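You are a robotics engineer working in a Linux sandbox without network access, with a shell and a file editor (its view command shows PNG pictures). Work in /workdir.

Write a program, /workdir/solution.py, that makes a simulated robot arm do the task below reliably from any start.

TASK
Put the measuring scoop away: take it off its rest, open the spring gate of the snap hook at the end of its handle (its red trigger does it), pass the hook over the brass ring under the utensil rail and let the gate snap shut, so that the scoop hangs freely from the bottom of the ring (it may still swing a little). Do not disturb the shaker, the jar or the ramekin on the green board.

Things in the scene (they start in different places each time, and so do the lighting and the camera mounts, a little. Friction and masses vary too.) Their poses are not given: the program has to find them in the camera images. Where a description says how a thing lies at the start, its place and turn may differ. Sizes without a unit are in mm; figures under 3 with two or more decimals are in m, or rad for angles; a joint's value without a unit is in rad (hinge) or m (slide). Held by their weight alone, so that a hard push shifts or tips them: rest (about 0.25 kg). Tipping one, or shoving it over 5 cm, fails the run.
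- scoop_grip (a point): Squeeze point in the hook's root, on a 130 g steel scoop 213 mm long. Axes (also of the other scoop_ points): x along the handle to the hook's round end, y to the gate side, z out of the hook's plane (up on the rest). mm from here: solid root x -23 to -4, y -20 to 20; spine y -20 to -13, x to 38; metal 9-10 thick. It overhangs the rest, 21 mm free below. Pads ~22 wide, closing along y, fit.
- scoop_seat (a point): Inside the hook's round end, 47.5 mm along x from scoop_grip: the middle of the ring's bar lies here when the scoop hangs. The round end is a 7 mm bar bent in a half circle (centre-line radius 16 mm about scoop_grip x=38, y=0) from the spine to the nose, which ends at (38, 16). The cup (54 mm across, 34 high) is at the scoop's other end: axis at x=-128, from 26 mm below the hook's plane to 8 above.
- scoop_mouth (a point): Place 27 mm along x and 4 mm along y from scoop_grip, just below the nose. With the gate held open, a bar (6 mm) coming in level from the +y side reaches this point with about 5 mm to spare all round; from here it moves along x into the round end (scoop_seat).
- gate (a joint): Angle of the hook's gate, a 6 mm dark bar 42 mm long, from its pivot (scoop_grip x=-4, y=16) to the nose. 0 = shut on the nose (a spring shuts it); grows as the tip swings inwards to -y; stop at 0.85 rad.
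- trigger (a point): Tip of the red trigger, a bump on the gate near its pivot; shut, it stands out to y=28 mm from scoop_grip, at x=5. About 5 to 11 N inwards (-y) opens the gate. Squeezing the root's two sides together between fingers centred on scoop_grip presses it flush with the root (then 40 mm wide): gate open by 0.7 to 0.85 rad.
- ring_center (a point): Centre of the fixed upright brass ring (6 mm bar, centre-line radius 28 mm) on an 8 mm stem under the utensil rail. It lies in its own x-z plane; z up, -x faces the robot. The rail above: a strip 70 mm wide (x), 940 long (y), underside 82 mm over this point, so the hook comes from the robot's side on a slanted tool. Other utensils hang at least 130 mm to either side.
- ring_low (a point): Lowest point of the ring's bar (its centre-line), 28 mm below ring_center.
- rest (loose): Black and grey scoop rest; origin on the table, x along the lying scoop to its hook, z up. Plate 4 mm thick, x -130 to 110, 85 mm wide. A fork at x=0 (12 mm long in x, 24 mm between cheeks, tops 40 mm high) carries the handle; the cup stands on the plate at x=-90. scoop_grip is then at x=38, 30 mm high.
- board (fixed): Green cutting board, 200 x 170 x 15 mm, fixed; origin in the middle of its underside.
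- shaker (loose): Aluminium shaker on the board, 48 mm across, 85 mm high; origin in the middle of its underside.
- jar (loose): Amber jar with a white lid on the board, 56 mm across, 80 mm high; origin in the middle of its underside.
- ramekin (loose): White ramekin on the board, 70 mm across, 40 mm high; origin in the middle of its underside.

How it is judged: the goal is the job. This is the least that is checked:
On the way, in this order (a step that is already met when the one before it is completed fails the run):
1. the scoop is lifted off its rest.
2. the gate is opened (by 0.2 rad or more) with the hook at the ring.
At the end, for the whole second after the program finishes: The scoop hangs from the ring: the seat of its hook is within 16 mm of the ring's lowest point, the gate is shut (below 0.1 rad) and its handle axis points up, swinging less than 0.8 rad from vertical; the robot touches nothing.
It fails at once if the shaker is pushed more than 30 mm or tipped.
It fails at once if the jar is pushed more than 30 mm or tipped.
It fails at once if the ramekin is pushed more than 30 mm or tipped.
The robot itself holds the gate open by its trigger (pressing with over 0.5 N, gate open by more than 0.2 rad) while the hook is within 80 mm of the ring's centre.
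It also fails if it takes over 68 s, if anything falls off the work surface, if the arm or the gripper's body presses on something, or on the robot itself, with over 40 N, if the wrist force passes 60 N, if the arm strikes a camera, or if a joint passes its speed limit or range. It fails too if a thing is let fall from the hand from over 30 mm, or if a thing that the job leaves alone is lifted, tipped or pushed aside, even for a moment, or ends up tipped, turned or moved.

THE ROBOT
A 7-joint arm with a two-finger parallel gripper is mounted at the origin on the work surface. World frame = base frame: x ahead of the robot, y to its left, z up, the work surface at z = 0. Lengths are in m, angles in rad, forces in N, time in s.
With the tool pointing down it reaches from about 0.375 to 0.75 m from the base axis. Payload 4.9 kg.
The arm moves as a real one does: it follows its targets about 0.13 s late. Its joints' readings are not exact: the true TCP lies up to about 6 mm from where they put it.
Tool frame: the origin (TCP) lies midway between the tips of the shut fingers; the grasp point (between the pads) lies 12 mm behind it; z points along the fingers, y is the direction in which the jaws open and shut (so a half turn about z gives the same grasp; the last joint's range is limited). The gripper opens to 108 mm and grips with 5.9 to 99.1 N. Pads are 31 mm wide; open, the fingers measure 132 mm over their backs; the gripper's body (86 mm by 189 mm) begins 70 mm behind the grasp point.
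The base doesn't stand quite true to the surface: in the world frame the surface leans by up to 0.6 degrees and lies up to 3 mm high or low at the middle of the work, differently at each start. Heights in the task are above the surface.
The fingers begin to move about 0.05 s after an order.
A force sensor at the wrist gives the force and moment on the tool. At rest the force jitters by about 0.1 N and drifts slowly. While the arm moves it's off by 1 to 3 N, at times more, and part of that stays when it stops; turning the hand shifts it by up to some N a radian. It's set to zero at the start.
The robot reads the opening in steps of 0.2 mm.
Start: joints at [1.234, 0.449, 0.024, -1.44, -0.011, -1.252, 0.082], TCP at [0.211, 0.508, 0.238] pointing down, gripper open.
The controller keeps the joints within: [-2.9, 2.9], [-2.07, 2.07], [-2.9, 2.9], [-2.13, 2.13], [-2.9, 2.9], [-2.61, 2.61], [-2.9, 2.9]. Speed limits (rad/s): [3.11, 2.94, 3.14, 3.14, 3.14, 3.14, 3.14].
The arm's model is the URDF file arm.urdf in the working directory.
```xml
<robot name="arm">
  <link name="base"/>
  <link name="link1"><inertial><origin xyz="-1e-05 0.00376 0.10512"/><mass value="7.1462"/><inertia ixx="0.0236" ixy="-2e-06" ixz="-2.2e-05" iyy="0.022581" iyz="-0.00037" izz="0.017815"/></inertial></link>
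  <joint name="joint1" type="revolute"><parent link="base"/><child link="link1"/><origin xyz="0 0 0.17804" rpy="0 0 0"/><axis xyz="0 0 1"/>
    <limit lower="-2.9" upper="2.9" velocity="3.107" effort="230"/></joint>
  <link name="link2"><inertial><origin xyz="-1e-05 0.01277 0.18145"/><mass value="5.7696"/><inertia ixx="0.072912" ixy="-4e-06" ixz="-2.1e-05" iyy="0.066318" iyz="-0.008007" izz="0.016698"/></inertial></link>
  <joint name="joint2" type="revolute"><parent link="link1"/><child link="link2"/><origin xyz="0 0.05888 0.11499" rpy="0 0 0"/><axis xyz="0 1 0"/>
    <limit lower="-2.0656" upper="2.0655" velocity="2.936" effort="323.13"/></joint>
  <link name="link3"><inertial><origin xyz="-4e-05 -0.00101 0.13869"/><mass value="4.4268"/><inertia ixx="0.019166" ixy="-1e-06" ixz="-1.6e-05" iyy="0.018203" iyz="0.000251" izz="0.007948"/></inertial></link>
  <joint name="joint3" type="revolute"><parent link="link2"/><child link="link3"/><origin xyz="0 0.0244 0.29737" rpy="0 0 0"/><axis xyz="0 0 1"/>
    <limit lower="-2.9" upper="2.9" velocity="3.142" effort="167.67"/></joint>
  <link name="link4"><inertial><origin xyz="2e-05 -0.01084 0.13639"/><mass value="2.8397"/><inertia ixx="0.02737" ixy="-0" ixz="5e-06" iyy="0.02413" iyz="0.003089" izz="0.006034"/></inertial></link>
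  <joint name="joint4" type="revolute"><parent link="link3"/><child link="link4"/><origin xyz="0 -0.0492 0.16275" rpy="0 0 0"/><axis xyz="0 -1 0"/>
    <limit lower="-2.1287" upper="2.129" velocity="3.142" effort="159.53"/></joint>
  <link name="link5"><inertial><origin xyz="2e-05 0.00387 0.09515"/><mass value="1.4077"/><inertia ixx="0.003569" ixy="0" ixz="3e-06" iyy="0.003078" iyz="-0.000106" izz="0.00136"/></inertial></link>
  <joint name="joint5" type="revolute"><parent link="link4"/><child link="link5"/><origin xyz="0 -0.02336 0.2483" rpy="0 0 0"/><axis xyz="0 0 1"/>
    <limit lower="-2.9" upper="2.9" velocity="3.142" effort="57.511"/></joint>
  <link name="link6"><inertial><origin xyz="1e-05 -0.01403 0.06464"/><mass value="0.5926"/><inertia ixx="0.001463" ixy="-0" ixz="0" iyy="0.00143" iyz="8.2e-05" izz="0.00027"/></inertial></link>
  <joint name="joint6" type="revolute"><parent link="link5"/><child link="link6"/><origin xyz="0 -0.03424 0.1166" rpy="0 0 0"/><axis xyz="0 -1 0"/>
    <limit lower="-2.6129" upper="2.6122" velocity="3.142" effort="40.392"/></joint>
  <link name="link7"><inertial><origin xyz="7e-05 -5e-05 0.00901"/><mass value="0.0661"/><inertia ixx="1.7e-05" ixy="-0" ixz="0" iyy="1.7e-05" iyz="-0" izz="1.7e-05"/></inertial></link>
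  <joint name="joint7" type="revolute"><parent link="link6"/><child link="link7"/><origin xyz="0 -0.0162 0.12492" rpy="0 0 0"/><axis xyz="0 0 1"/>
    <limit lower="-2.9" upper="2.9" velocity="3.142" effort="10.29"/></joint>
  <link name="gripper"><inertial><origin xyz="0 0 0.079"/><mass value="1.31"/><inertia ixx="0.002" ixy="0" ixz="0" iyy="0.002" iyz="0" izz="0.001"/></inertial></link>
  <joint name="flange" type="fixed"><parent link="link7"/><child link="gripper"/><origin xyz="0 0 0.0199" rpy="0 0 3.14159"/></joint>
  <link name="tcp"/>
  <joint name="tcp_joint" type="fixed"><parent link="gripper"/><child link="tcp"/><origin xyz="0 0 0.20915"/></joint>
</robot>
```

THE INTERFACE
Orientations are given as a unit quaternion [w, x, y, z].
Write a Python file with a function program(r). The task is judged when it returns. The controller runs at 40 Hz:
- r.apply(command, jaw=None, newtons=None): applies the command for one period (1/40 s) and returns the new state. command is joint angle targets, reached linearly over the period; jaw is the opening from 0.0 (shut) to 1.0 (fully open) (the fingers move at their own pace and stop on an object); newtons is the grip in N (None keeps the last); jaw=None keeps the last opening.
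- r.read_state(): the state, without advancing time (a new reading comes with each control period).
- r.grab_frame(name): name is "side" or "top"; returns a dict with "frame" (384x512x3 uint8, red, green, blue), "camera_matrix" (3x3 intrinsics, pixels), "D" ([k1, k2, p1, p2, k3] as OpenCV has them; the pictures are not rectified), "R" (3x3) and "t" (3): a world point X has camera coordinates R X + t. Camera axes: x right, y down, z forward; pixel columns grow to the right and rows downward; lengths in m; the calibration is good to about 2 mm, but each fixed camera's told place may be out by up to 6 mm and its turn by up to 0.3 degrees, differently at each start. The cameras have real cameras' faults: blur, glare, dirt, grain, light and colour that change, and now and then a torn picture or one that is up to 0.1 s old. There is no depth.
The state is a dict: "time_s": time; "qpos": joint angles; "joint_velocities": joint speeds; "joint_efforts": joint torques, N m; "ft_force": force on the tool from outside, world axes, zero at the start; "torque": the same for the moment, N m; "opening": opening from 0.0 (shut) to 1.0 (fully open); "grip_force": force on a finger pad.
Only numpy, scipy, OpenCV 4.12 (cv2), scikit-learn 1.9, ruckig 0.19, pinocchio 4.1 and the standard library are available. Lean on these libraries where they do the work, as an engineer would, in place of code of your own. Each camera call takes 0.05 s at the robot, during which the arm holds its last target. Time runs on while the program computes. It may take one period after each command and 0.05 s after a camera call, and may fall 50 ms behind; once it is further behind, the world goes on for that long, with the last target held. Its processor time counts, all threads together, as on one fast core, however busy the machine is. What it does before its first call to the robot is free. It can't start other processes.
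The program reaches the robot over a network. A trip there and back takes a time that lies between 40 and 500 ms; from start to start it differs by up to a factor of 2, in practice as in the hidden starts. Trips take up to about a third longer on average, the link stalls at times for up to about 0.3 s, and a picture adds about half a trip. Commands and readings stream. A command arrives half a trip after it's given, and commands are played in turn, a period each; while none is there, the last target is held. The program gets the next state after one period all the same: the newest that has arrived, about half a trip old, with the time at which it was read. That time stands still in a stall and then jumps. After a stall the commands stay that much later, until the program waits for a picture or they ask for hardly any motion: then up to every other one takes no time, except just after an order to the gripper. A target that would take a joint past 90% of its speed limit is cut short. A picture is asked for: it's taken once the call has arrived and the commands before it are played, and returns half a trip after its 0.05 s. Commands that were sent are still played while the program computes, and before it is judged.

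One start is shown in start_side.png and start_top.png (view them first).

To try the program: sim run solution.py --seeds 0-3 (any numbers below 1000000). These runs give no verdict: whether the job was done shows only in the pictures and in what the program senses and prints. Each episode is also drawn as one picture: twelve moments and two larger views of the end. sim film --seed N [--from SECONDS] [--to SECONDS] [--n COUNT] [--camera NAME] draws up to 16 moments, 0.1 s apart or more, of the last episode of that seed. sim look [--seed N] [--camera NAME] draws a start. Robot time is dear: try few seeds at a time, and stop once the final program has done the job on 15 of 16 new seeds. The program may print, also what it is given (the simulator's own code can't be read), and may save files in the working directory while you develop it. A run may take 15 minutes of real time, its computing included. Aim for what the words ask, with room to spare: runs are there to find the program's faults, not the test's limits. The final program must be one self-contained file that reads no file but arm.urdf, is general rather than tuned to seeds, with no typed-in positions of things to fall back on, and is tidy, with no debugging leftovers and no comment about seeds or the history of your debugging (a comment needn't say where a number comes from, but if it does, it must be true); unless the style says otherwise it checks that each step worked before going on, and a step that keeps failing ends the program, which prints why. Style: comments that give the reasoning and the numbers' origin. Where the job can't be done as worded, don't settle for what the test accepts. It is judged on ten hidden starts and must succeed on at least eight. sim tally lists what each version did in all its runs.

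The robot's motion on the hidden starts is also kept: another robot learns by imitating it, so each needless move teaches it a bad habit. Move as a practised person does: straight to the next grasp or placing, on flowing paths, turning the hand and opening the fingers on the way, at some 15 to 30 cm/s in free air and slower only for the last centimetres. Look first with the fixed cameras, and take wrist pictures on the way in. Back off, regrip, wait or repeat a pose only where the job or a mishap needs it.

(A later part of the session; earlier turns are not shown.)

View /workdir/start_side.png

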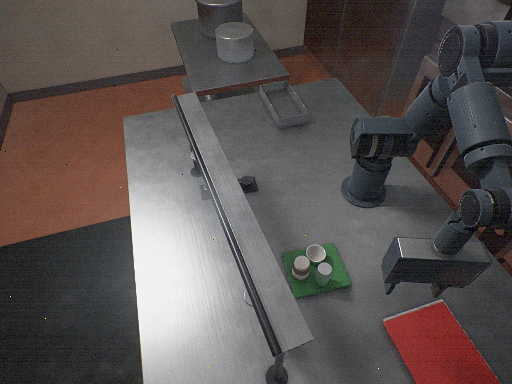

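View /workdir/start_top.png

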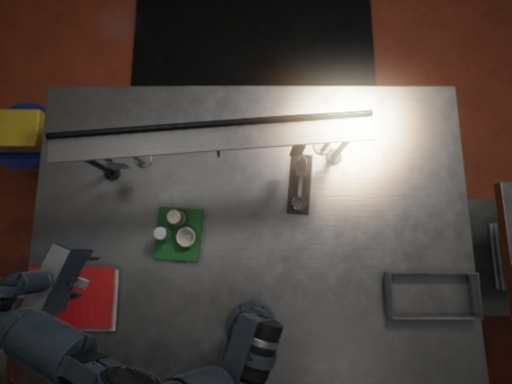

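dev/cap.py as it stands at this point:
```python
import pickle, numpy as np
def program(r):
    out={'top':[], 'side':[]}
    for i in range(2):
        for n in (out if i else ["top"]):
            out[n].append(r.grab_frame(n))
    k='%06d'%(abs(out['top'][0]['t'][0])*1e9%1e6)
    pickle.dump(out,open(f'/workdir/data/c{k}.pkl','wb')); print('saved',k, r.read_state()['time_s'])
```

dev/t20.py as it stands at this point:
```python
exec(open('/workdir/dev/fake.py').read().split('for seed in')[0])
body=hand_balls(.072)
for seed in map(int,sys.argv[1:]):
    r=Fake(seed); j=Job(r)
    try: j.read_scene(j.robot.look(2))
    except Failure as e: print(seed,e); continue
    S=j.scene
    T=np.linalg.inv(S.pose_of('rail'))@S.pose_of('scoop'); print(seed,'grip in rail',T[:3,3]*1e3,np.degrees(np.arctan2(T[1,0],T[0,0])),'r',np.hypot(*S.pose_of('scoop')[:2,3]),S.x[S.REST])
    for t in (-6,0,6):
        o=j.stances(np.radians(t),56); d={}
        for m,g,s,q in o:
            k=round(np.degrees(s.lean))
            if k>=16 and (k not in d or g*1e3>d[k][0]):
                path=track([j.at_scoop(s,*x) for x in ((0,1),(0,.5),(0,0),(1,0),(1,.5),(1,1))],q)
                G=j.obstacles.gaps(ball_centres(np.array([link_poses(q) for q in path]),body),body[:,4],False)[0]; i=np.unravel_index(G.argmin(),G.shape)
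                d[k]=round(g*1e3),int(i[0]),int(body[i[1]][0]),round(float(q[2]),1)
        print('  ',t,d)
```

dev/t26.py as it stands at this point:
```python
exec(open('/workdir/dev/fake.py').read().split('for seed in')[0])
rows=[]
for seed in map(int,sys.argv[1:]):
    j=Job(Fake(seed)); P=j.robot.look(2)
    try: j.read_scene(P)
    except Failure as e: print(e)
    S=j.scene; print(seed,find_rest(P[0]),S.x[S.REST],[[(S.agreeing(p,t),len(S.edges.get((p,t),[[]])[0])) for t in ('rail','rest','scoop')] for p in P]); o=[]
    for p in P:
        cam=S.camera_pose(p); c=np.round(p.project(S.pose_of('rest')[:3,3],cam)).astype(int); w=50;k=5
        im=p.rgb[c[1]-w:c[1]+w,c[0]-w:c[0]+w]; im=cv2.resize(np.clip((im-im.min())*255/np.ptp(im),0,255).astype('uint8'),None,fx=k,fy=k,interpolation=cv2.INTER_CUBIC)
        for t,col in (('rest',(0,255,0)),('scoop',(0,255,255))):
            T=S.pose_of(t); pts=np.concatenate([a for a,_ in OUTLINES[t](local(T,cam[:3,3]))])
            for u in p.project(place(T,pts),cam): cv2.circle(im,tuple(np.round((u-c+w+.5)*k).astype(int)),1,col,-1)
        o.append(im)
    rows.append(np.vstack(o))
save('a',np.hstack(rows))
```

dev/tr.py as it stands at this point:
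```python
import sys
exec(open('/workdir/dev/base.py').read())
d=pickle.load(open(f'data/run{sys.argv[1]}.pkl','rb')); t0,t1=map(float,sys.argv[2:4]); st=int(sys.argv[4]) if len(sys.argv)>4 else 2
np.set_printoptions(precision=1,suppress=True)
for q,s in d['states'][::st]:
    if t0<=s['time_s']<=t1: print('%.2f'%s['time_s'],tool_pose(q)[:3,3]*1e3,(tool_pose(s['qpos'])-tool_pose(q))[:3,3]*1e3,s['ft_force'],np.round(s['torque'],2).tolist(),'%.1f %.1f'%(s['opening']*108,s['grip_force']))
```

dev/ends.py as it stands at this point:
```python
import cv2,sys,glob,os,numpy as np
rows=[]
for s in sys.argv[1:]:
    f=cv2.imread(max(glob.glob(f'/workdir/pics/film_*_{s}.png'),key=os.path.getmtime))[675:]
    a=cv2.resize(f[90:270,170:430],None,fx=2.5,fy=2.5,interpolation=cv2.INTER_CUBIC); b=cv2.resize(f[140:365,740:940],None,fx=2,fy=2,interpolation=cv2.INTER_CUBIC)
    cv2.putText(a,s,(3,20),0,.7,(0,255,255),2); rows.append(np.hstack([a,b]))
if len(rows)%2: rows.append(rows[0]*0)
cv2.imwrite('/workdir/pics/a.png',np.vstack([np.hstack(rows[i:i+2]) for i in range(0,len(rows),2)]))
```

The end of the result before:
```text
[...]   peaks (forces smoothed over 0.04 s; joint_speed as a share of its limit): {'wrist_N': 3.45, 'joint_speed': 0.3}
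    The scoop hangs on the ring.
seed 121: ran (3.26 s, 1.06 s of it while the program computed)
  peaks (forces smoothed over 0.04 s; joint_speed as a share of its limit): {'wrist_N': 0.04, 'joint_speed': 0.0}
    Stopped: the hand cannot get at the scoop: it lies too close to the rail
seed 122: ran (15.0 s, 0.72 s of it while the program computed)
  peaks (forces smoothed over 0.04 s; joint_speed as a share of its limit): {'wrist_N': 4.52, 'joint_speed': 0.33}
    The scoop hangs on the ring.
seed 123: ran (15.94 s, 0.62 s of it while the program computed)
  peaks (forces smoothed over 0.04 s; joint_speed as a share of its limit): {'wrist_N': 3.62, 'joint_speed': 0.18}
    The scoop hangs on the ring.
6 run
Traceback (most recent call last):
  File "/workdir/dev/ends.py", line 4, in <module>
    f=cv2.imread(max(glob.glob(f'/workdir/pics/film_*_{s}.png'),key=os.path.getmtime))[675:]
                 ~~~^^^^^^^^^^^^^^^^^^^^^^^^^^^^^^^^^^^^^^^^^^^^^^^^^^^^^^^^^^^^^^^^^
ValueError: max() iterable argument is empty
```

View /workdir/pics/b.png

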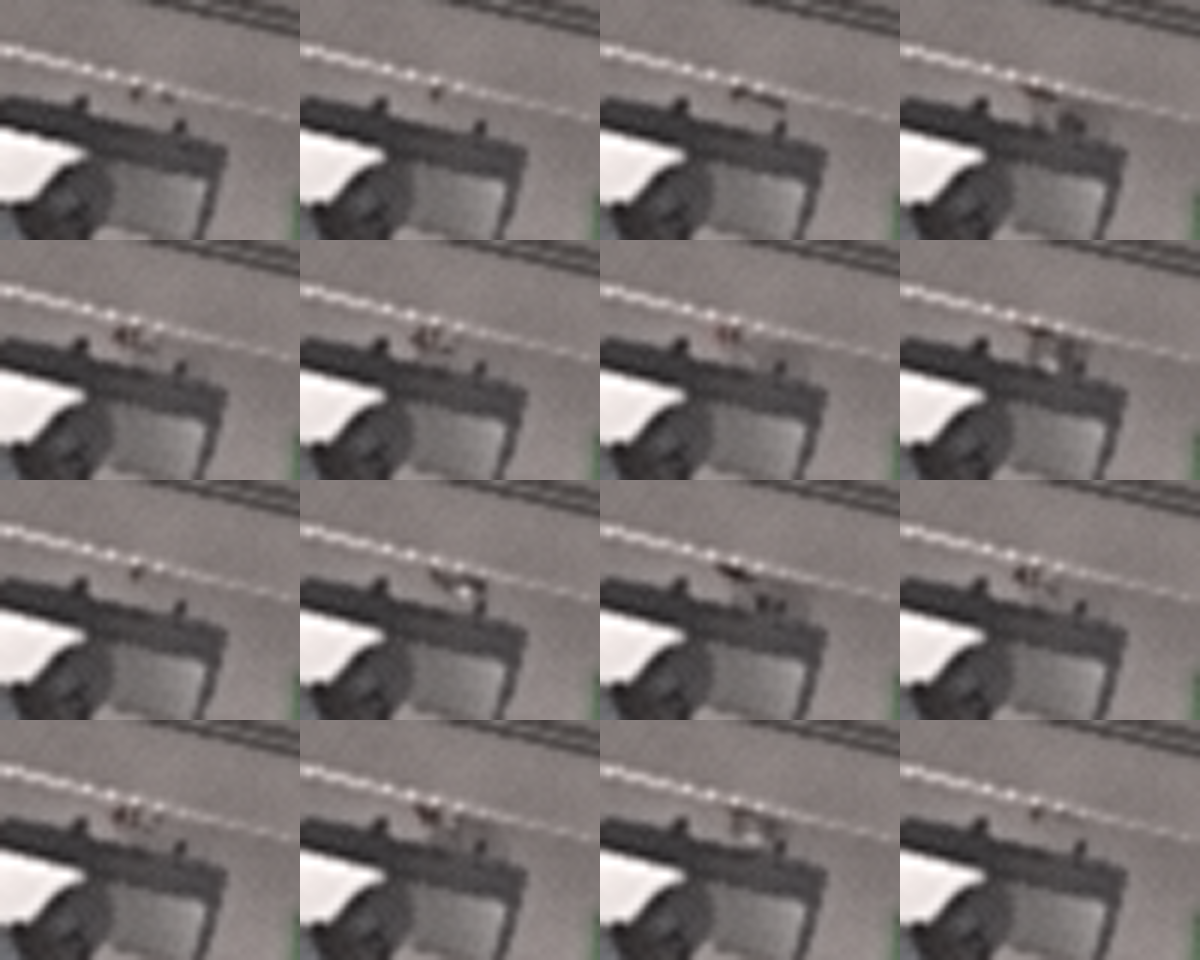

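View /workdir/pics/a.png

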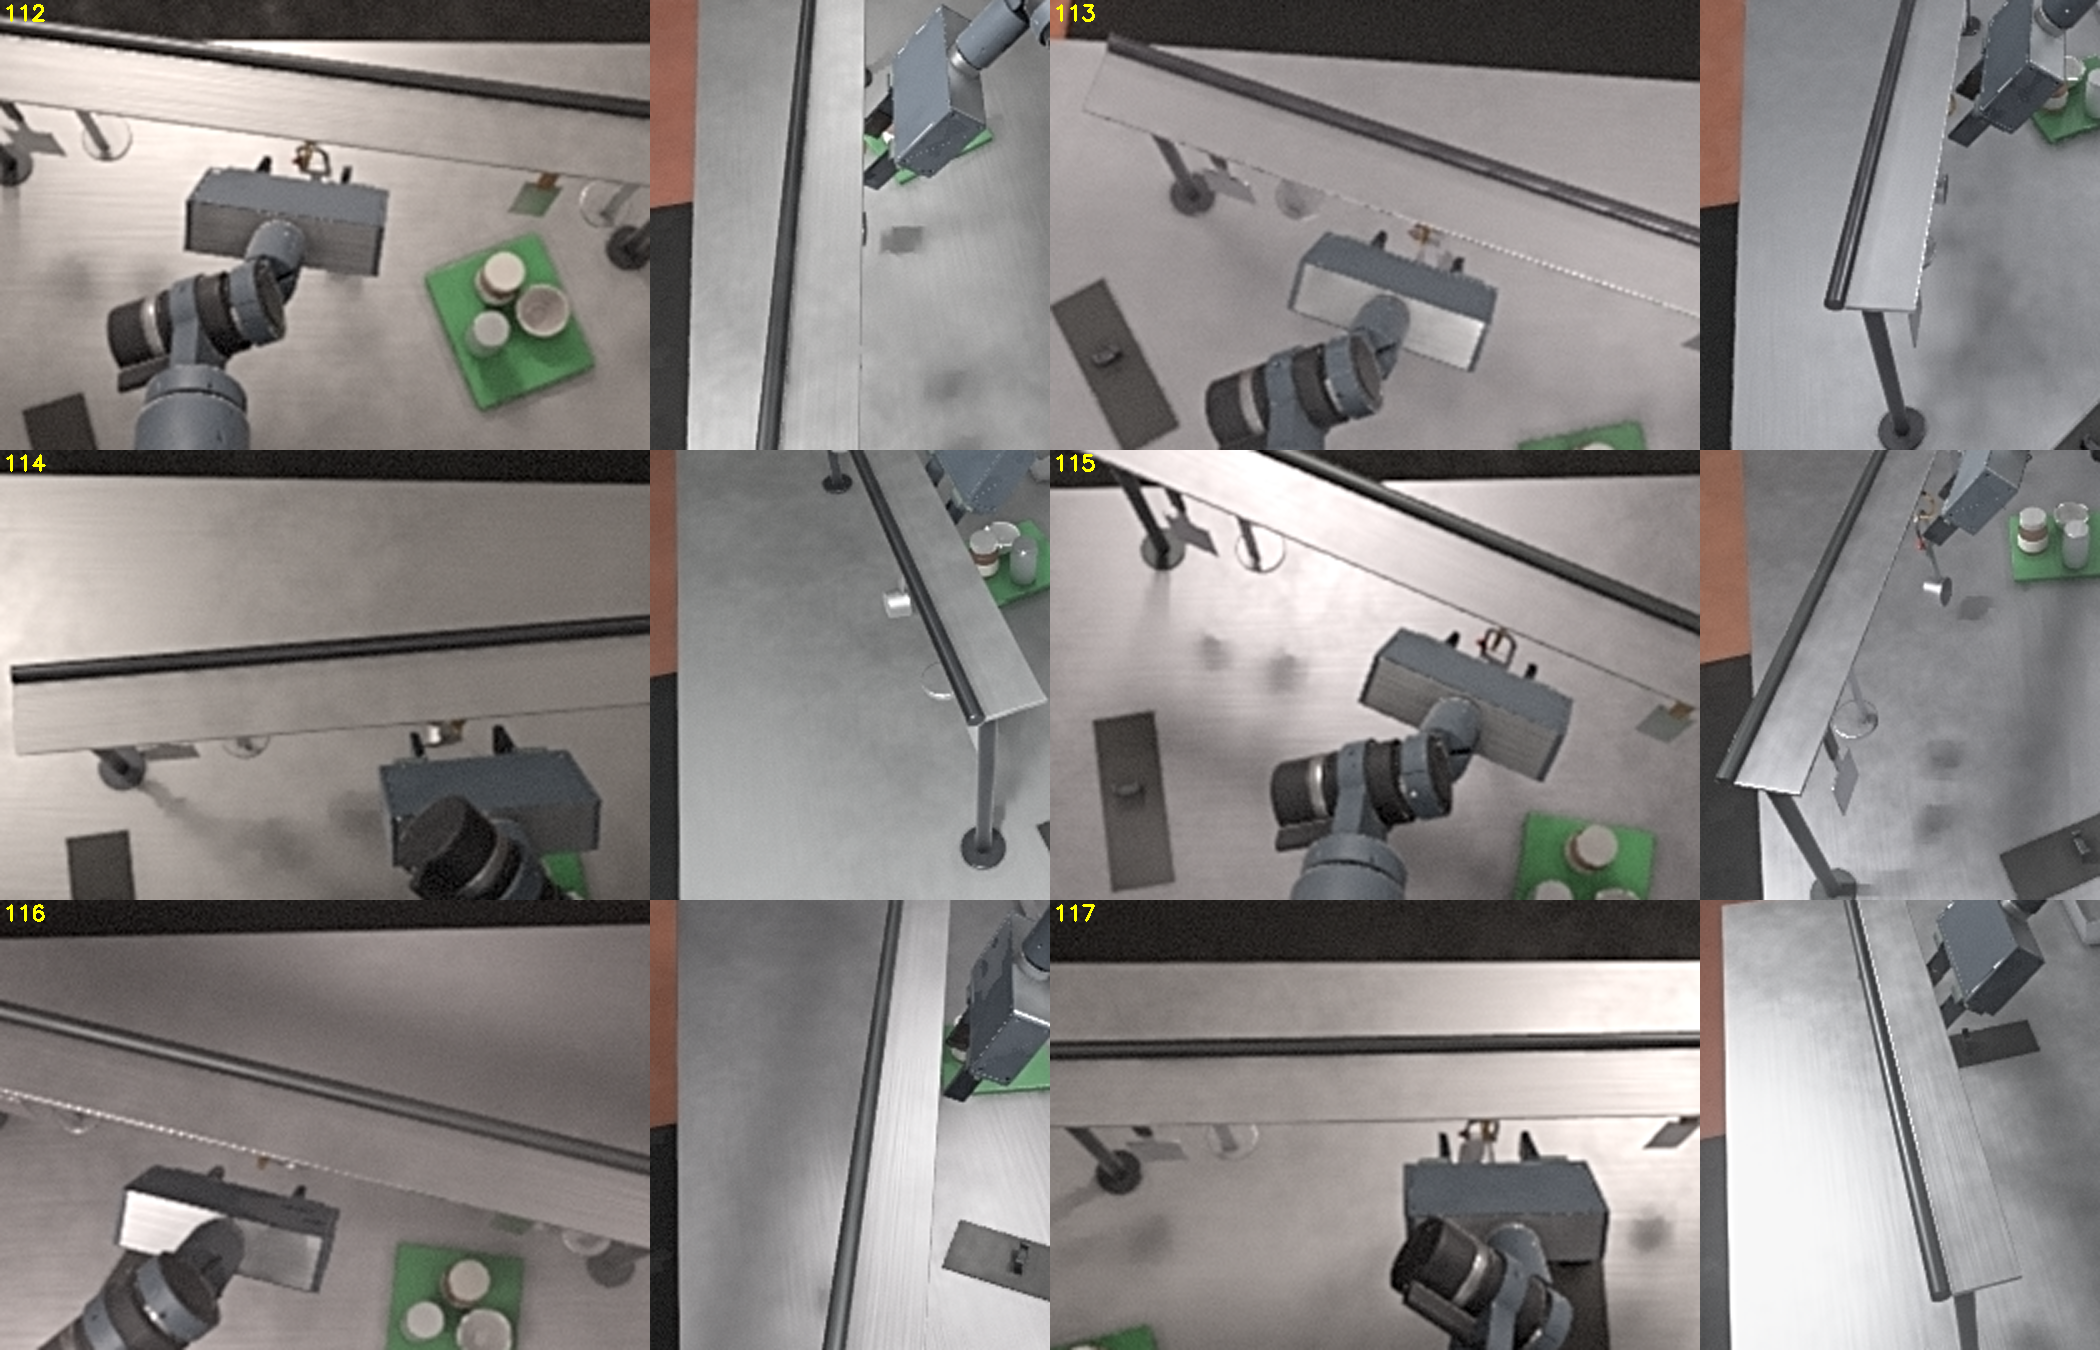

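```bash
cd /workdir && python dev/ends.py 118 119 120 122 123; cp pics/a.png pics/b.png; s=121; sim run dev/cap.py --seeds $s > log.txt; k=$(grep -o 'saved [0-9]*' log.txt | cut -d' ' -f2); mv data/c$k.pkl data/s$s.pkl; python dev/t20.py 121; python dev/t26.py 121; sim tally | tail -4
```

View /workdir/pics/b.png

View /workdir/pics/a.png

```text
121 grip in rail [  85.03 -322.67   30.  ] 12.99609259258763 r 0.659112077671071 [ 0.55 -0.29  0.01]
   -6 {16: (-47, 5, 5, 0.6), 20: (-33, 2, 7, 0.6), 24: (-33, 3, 7, 0.6), 28: (-29, 3, 7, 0.6), 32: (-26, 0, 7, 0.5), 36: (-28, 1, 7, 0.6), 40: (-26, 1, 7, -0.9), 44: (-16, 1, 7, -0.9), 48: (-7, 1, 7, -0.0), 52: (-9, 2, 7, -0.9), 56: (-10, 0, 7, -0.3)}
   0 {16: (-54, 5, 5, 0.9), 20: (-37, 4, 5, 0.9), 24: (-30, 2, 5, 0.9), 28: (-30, 2, 7, 0.6), 32: (-33, 0, 7, 0.9), 36: (-32, 4, 7, 0.7), 40: (-25, 4, 7, 0.0), 44: (-15, 4, 7, -0.9), 48: (-12, 2, 7, -0.9), 52: (-12, 2, 7, -0.9), 56: (-12, 2, 7, -0.9)}
   6 {16: (-67, 0, 5, 0.9), 20: (-51, 1, 5, 0.9), 24: (-37, 3, 5, 0.9), 28: (-26, 5, 7, 0.9), 32: (-29, 5, 7, 0.9), 36: (-29, 1, 7, 0.9), 40: (-25, 1, 5, -0.9), 44: (-14, 1, 7, -0.0), 48: (-12, 1, 7, -0.9), 52: (-12, 3, 7, -0.0), 56: (-12, 2, 7, -0.9)}
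121 [ 0.45 -0.3   0.05] [ 0.55 -0.29  0.01] [[(38, 41), (8, 8), (10, 10)], [(36, 37), (8, 8), (2, 2)]]
version 14, solution.py: 4 runs, on seeds 104-107; peak wrist force 11 N, highest fall 1 mm, largest shift of a thing to be left alone 0 mm
version 15, dev/logged.py: 2 runs, on seeds 107,210; peak wrist force 4 N, highest fall 1 mm, largest shift of a thing to be left alone 0 mm
version 16, dev/inj.py: 1 runs, on seeds 5; peak wrist force 4 N, highest fall 0 mm, largest shift of a thing to be left alone 3 mm
version 17, solution.py as it stands: 16 runs, on seeds 108-123; peak wrist force 5 N, highest fall 2 mm, largest shift of a thing to be left alone 2 mm
```

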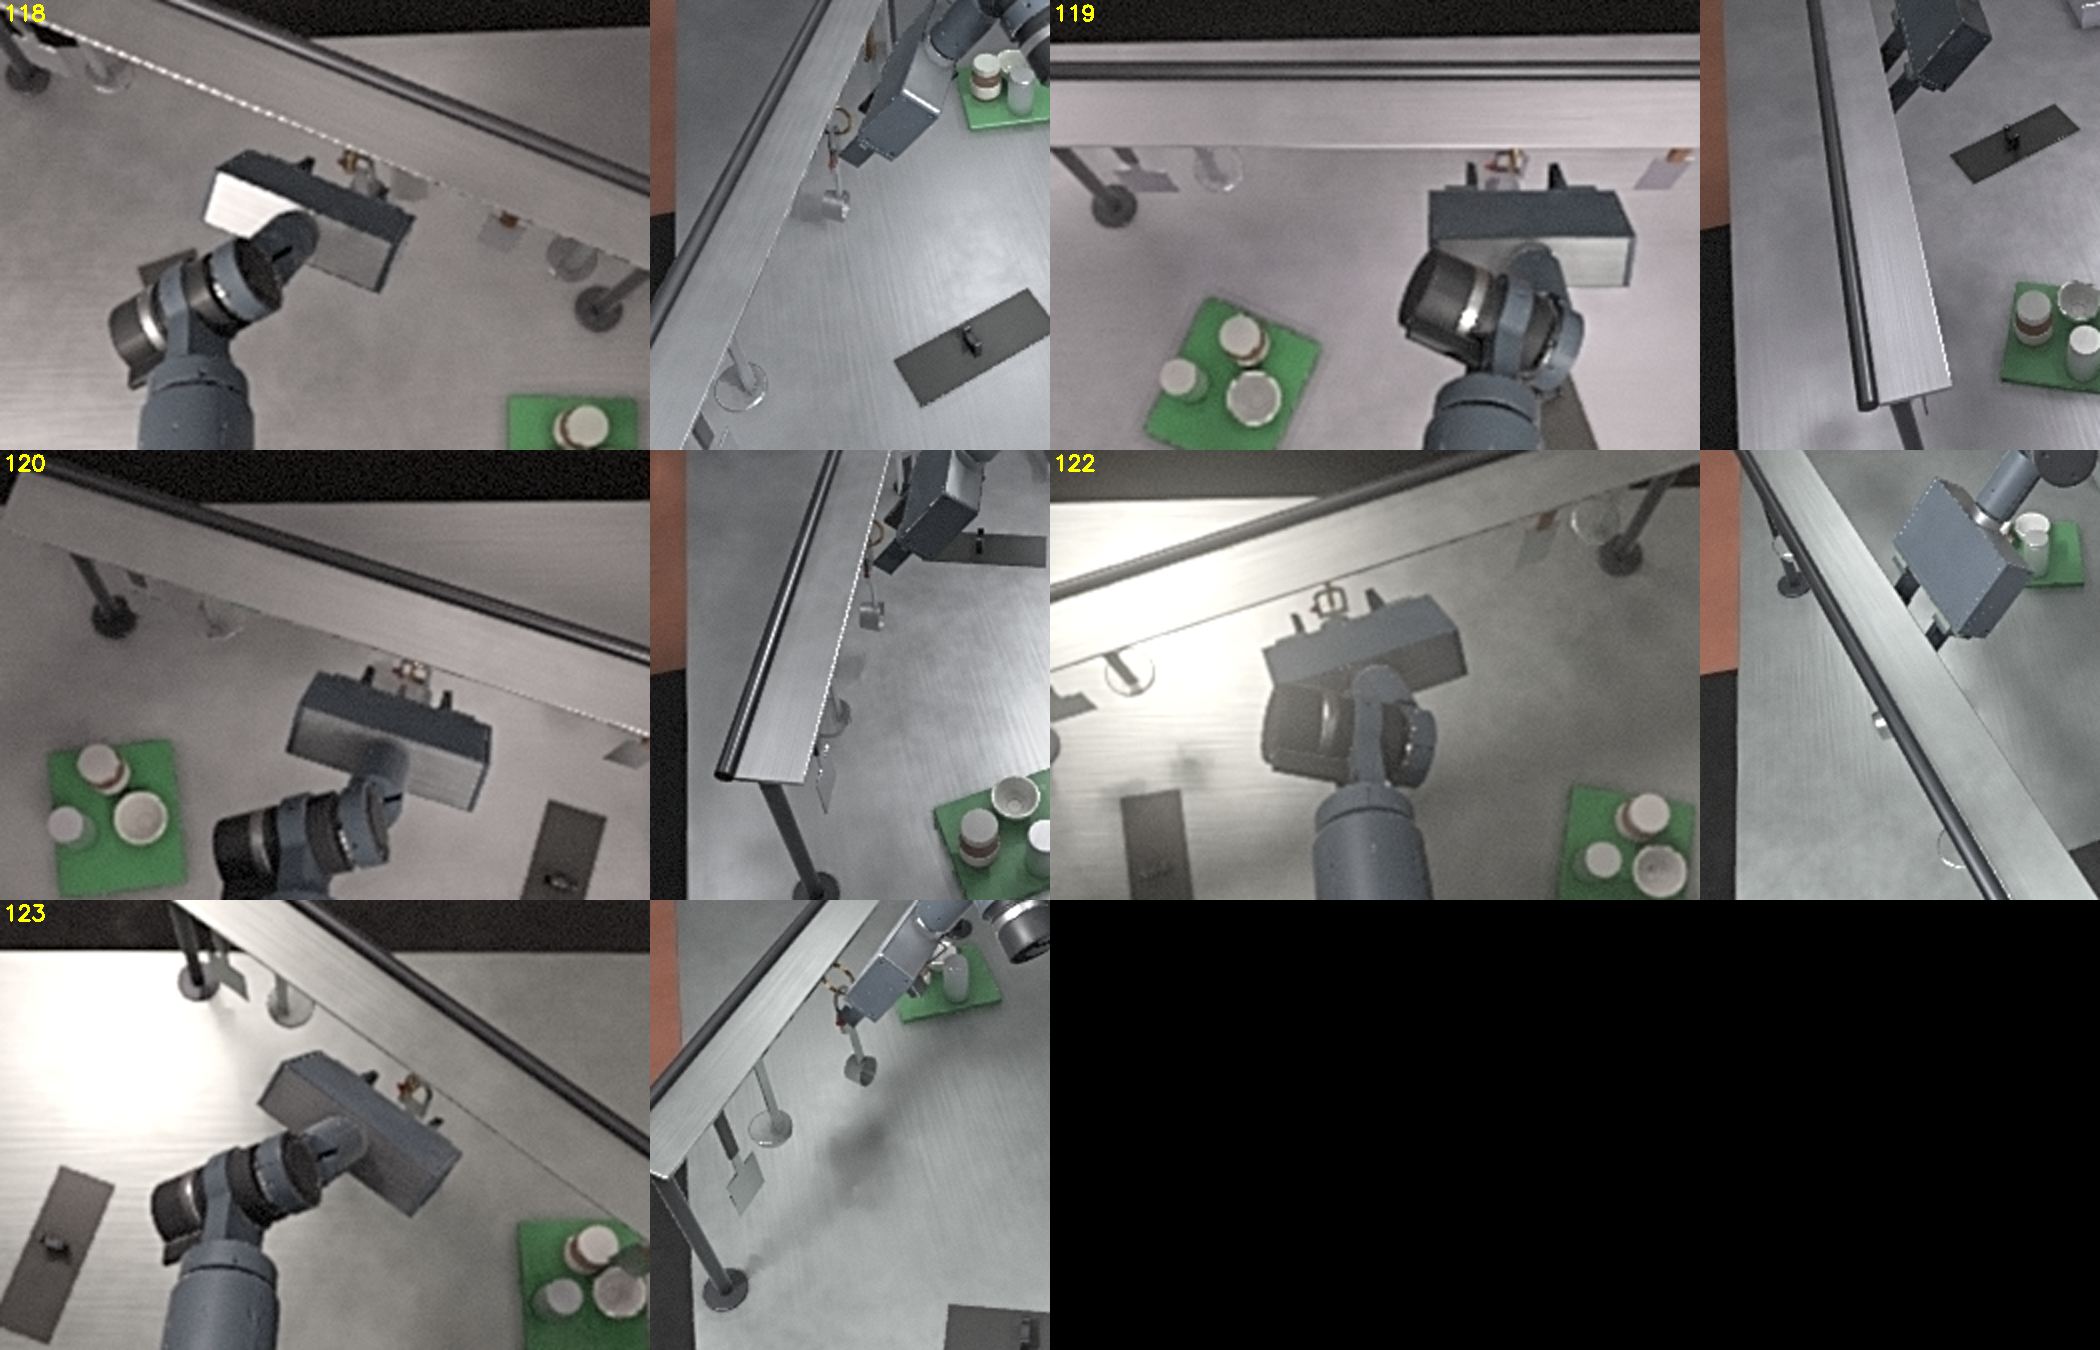

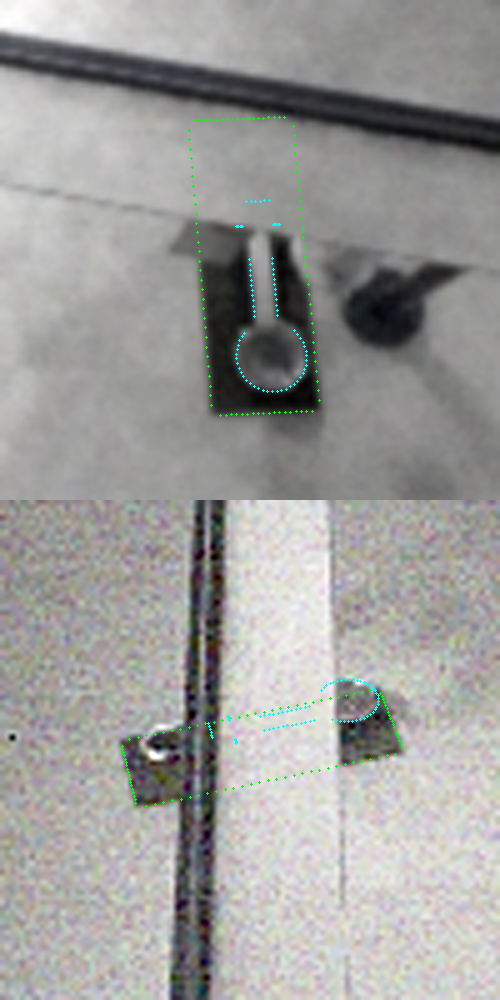

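```bash
cd /workdir && cat > dev/t27.py <<'F'
exec(open('/workdir/dev/base.py').read())
import subprocess
def frame(s,t):
    o=subprocess.run(f'sim film --seed {s} --from {t} --to {t+.1} --n 1 --camera top',shell=True,capture_output=True,text=True); return cv2.imread(o.stdout.split()[-1])
print(frame(108,0).shape)
F
python dev/t27.py; sim film --help 2>&1 | head -20
```

```text
(450, 1200, 3)
usage: sim film [-h] [--seed SEED] [--from START] [--to STOP] [--n N]
                [--camera CAMERA]

options:
  -h, --help       show this help message and exit
  --seed SEED
  --from START
  --to STOP
  --n N
  --camera CAMERA
```

```bash
cd /workdir && cat > dev/t27.py <<'F'
exec(open('/workdir/dev/base.py').read())
import subprocess
def frame(s,t):
    o=subprocess.run(f'sim film --seed {s} --from {t} --to {t+.1} --n 1 --camera top',shell=True,capture_output=True,text=True); fn=o.stdout.split()[-1]; im=cv2.imread(fn); os.remove(fn); return im[:,:600]
rows=[]
for s in [108,109,110,111,112,113,114,115,116,117,118,119,120,122,123]:
    a=frame(s,0); b=cv2.imread(max(glob.glob(f'pics/film_*_{s}.png'),key=os.path.getmtime))[675:,:600]
    A,B=[np.log(cv2.GaussianBlur(x.mean(2),(0,0),.7)+10) for x in (a,b)]; d=B-A; d-=np.median(d[150:330,130:470])
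    im=np.clip(128+d*300,0,255).astype('uint8')[160:340,140:460]; im=cv2.resize(im,None,fx=1.6,fy=1.6,interpolation=cv2.INTER_CUBIC); cv2.putText(im,str(s),(3,20),0,.7,255,2); rows.append(im)
rows.append(rows[0]*0); cv2.imwrite('pics/a.png',np.vstack([np.hstack(rows[i:i+4]) for i in range(0,16,4)]))
F
python dev/t27.py
```

View /workdir/pics/a.png

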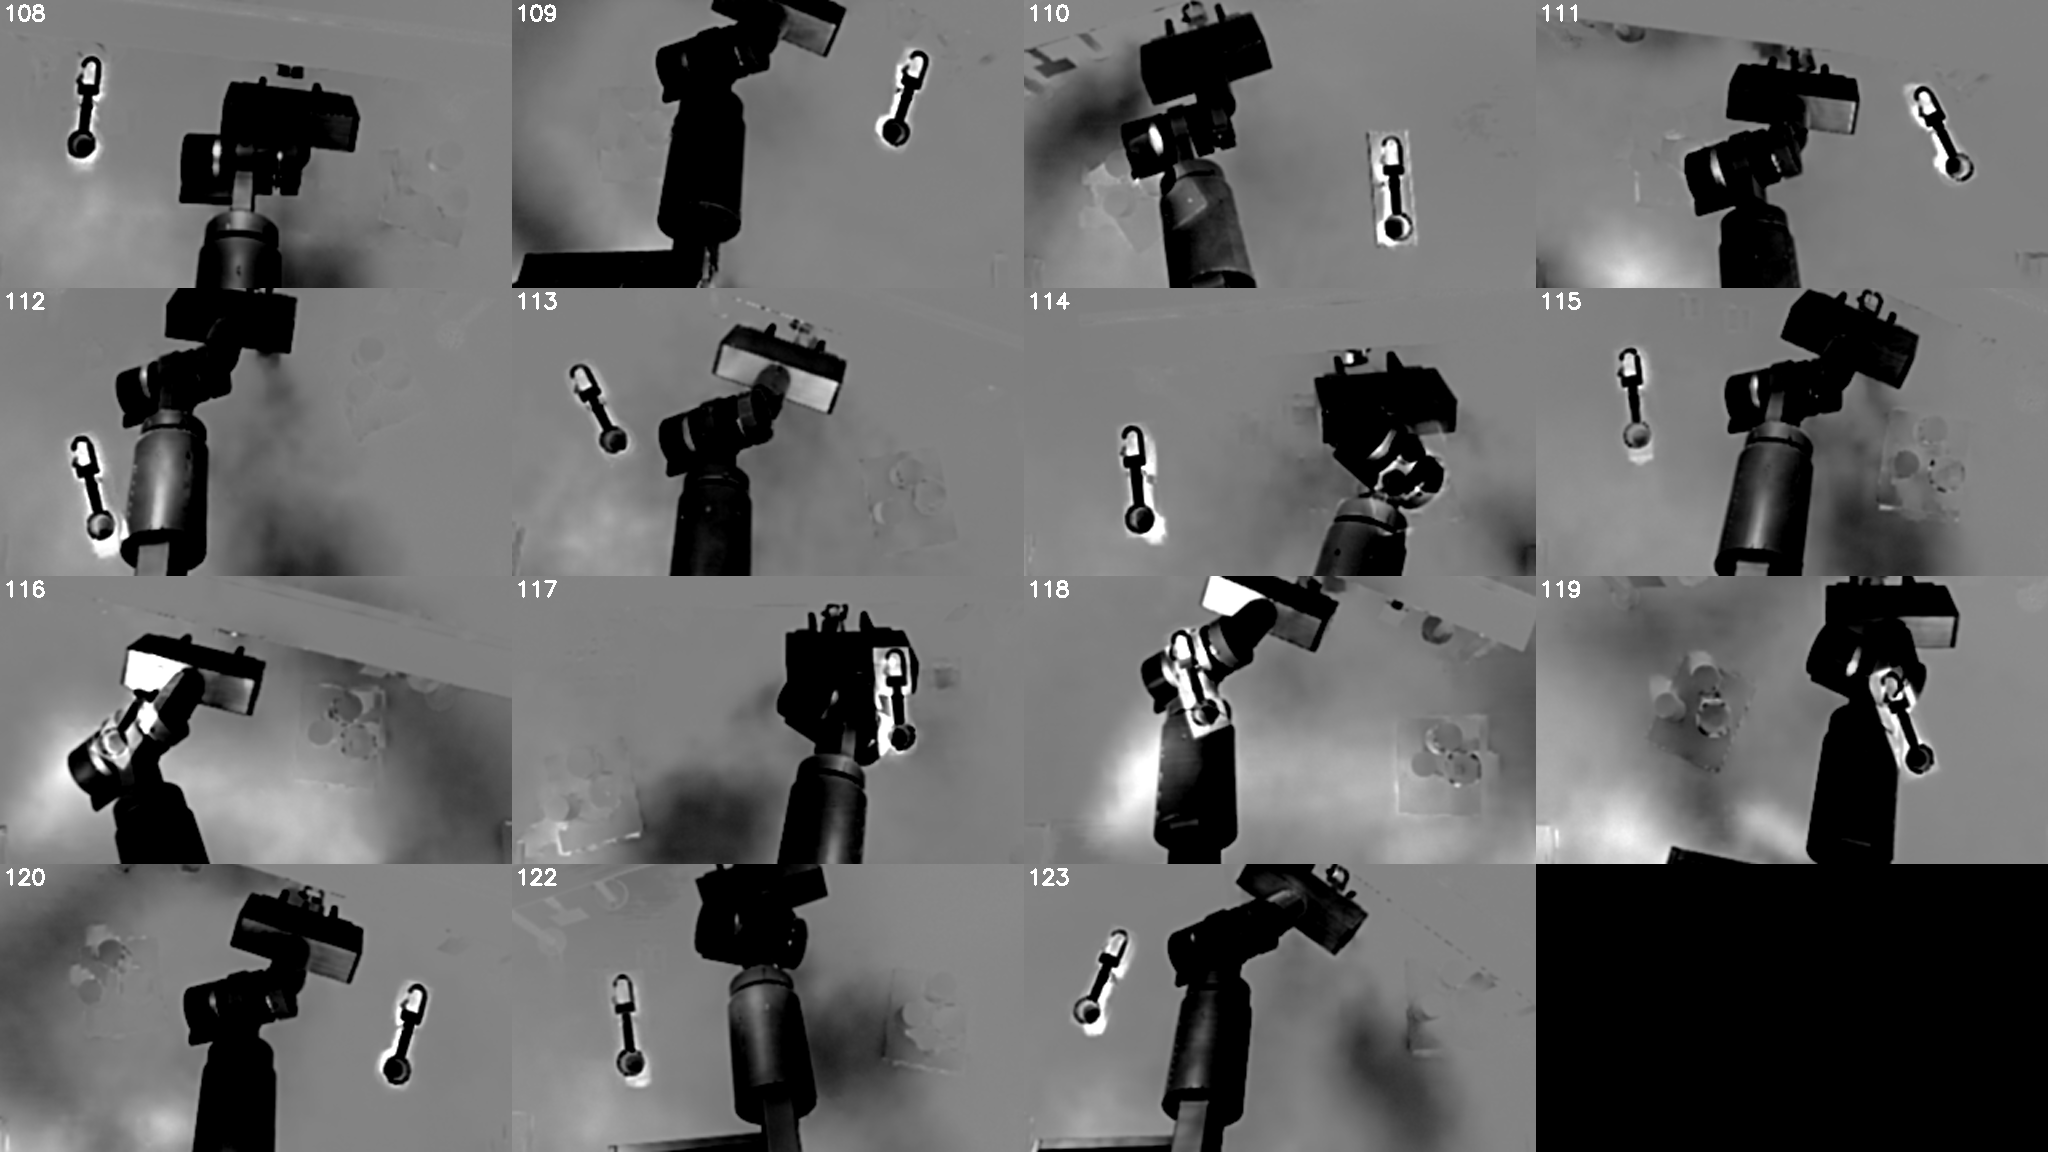

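```bash
cd /workdir && sed -e 's/--camera top/--camera side/; s/\[675:,:600\]/[675:,600:]/; s/\[108,.*123\]/[114,116,117,118,119,110,122]/; s/\[160:340,140:460\]/[130:400,200:520]/; s/range(0,16,4)/range(0,8,4)/' dev/t27.py > dev/t28.py; python dev/t28.py
```

View /workdir/pics/a.png

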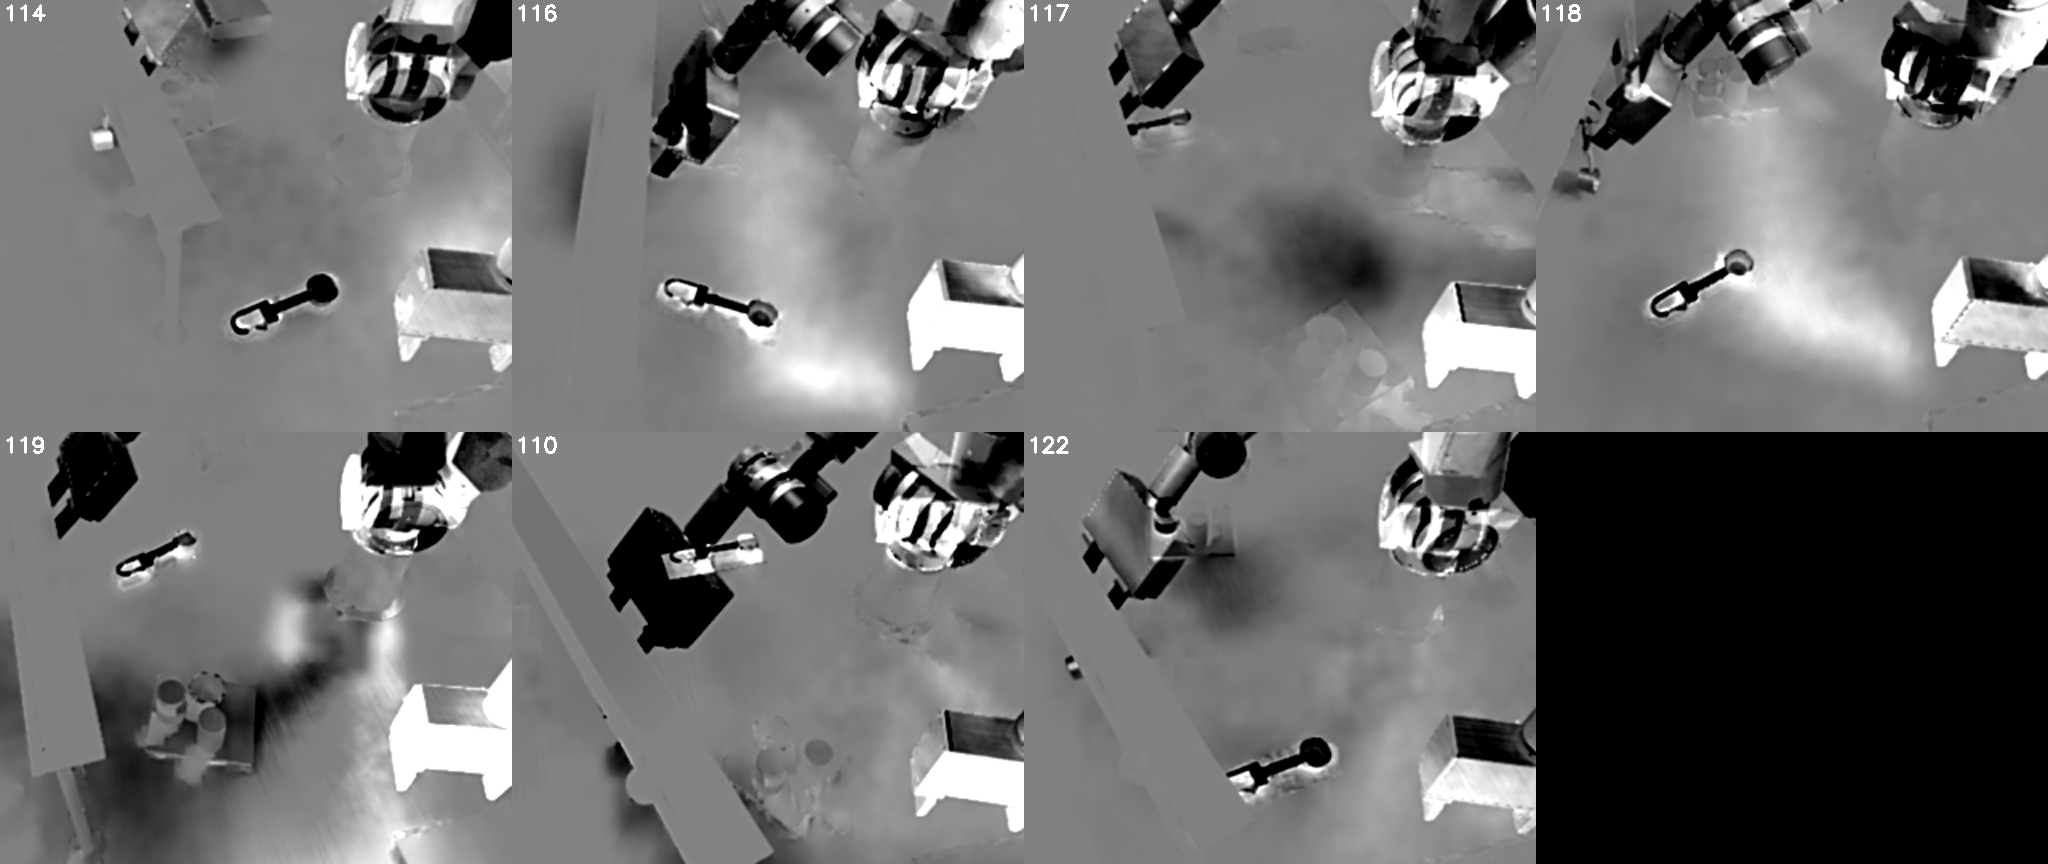

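```bash
cd /workdir && md5sum solution.py; grep -nEi 'seed|debug|pickle|open\(|print\(|todo' solution.py; awk 'length>121' solution.py | wc -l; sed -n '/    def pick/,/    def carry/p' solution.py; sim tally | tail -7
```

```text
12f57b37096cf44c8d6de001a381f8a4  solution.py
1106:        print("Stopped:", why)
1108:        print("The scoop hangs on the ring.")
1
    def pick(self):
        robot = self.robot
        for attempt in range(TRIES):
            pictures, mark = self.sight_hand(), len(robot.trail)
            if attempt:  # the last try may have shifted the rest
                self.scene.forget("rest", "scoop")
                self.scene.fit_rest(pictures)
            down = [self.at_scoop(self.stance, 0, raised) for raised in np.linspace(1, 0, 13)]
            if not robot.move(self.path_along(down), NEAR, 12):
                why = "the hand strikes something on its way down to the scoop"
            elif why := self.squeeze():
                robot.step(robot.q, APPROACH_MM)
                robot.wait_for(lambda: robot.opening_mm() > APPROACH_MM - 5, 1.5)
            else:
                self.scene.grasp = grasp_for(self.lean)
                return
            robot.back_out(mark)
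        raise Failure(why)

    def squeeze(self):
        """Shut the fingers, slowly over the trigger's travel (49 to 40 mm), and turn the hand back in step,
        so that the scoop lies still. The arm answers three periods later than the fingers, so it leads.
        Returns None, or what is wrong with the grip."""
        robot, mark = self.robot, len(self.robot.pads)
        jaws = np.r_[np.linspace(APPROACH_MM, 51, 9), np.linspace(50, 36, 18)]
        squeezed = np.clip((49 - np.r_[jaws[3:], [0] * 3]) / 9, 0, 1)
        for q, jaw in zip(self.joints([self.at_scoop(self.stance, s) for s in squeezed], robot.q), jaws):
            robot.step(q, jaw)
        robot.step(robot.q, 0.0)
        if not robot.wait_for(robot.grips_root, 1.5):
            return f"the fingers stop at {robot.opening_mm():.0f} mm, not on the hook's 40 mm root"
        # Pads that miss the trigger also stop at 40 mm, but without having felt its 5 to 11 N on the way.
        # (A stall of the link can swallow all those readings; that is no reason to grip again.)
        felt = [newtons for mm, newtons in robot.pads[mark:] if 42 < mm < 46.5]
        return "the pads miss the trigger" if felt and max(felt) < 2.5 else None

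    def carry(self):
version 11, dev/inj.py: 1 runs, on seeds 4; peak wrist force 35 N, highest fall 0 mm, largest shift of a thing to be left alone 0 mm
version 12, solution.py: 4 runs, on seeds 100-103; peak wrist force 5 N, highest fall 0 mm, largest shift of a thing to be left alone 0 mm
version 13, dev/logged.py: 2 runs, on seeds 102,107; peak wrist force 11 N, highest fall 1 mm, largest shift of a thing to be left alone 0 mm
version 14, solution.py: 4 runs, on seeds 104-107; peak wrist force 11 N, highest fall 1 mm, largest shift of a thing to be left alone 0 mm
version 15, dev/logged.py: 2 runs, on seeds 107,210; peak wrist force 4 N, highest fall 1 mm, largest shift of a thing to be left alone 0 mm
version 16, dev/inj.py: 1 runs, on seeds 5; peak wrist force 4 N, highest fall 0 mm, largest shift of a thing to be left alone 3 mm
version 17, solution.py as it stands: 16 runs, on seeds 108-123; peak wrist force 5 N, highest fall 2 mm, largest shift of a thing to be left alone 2 mm
```

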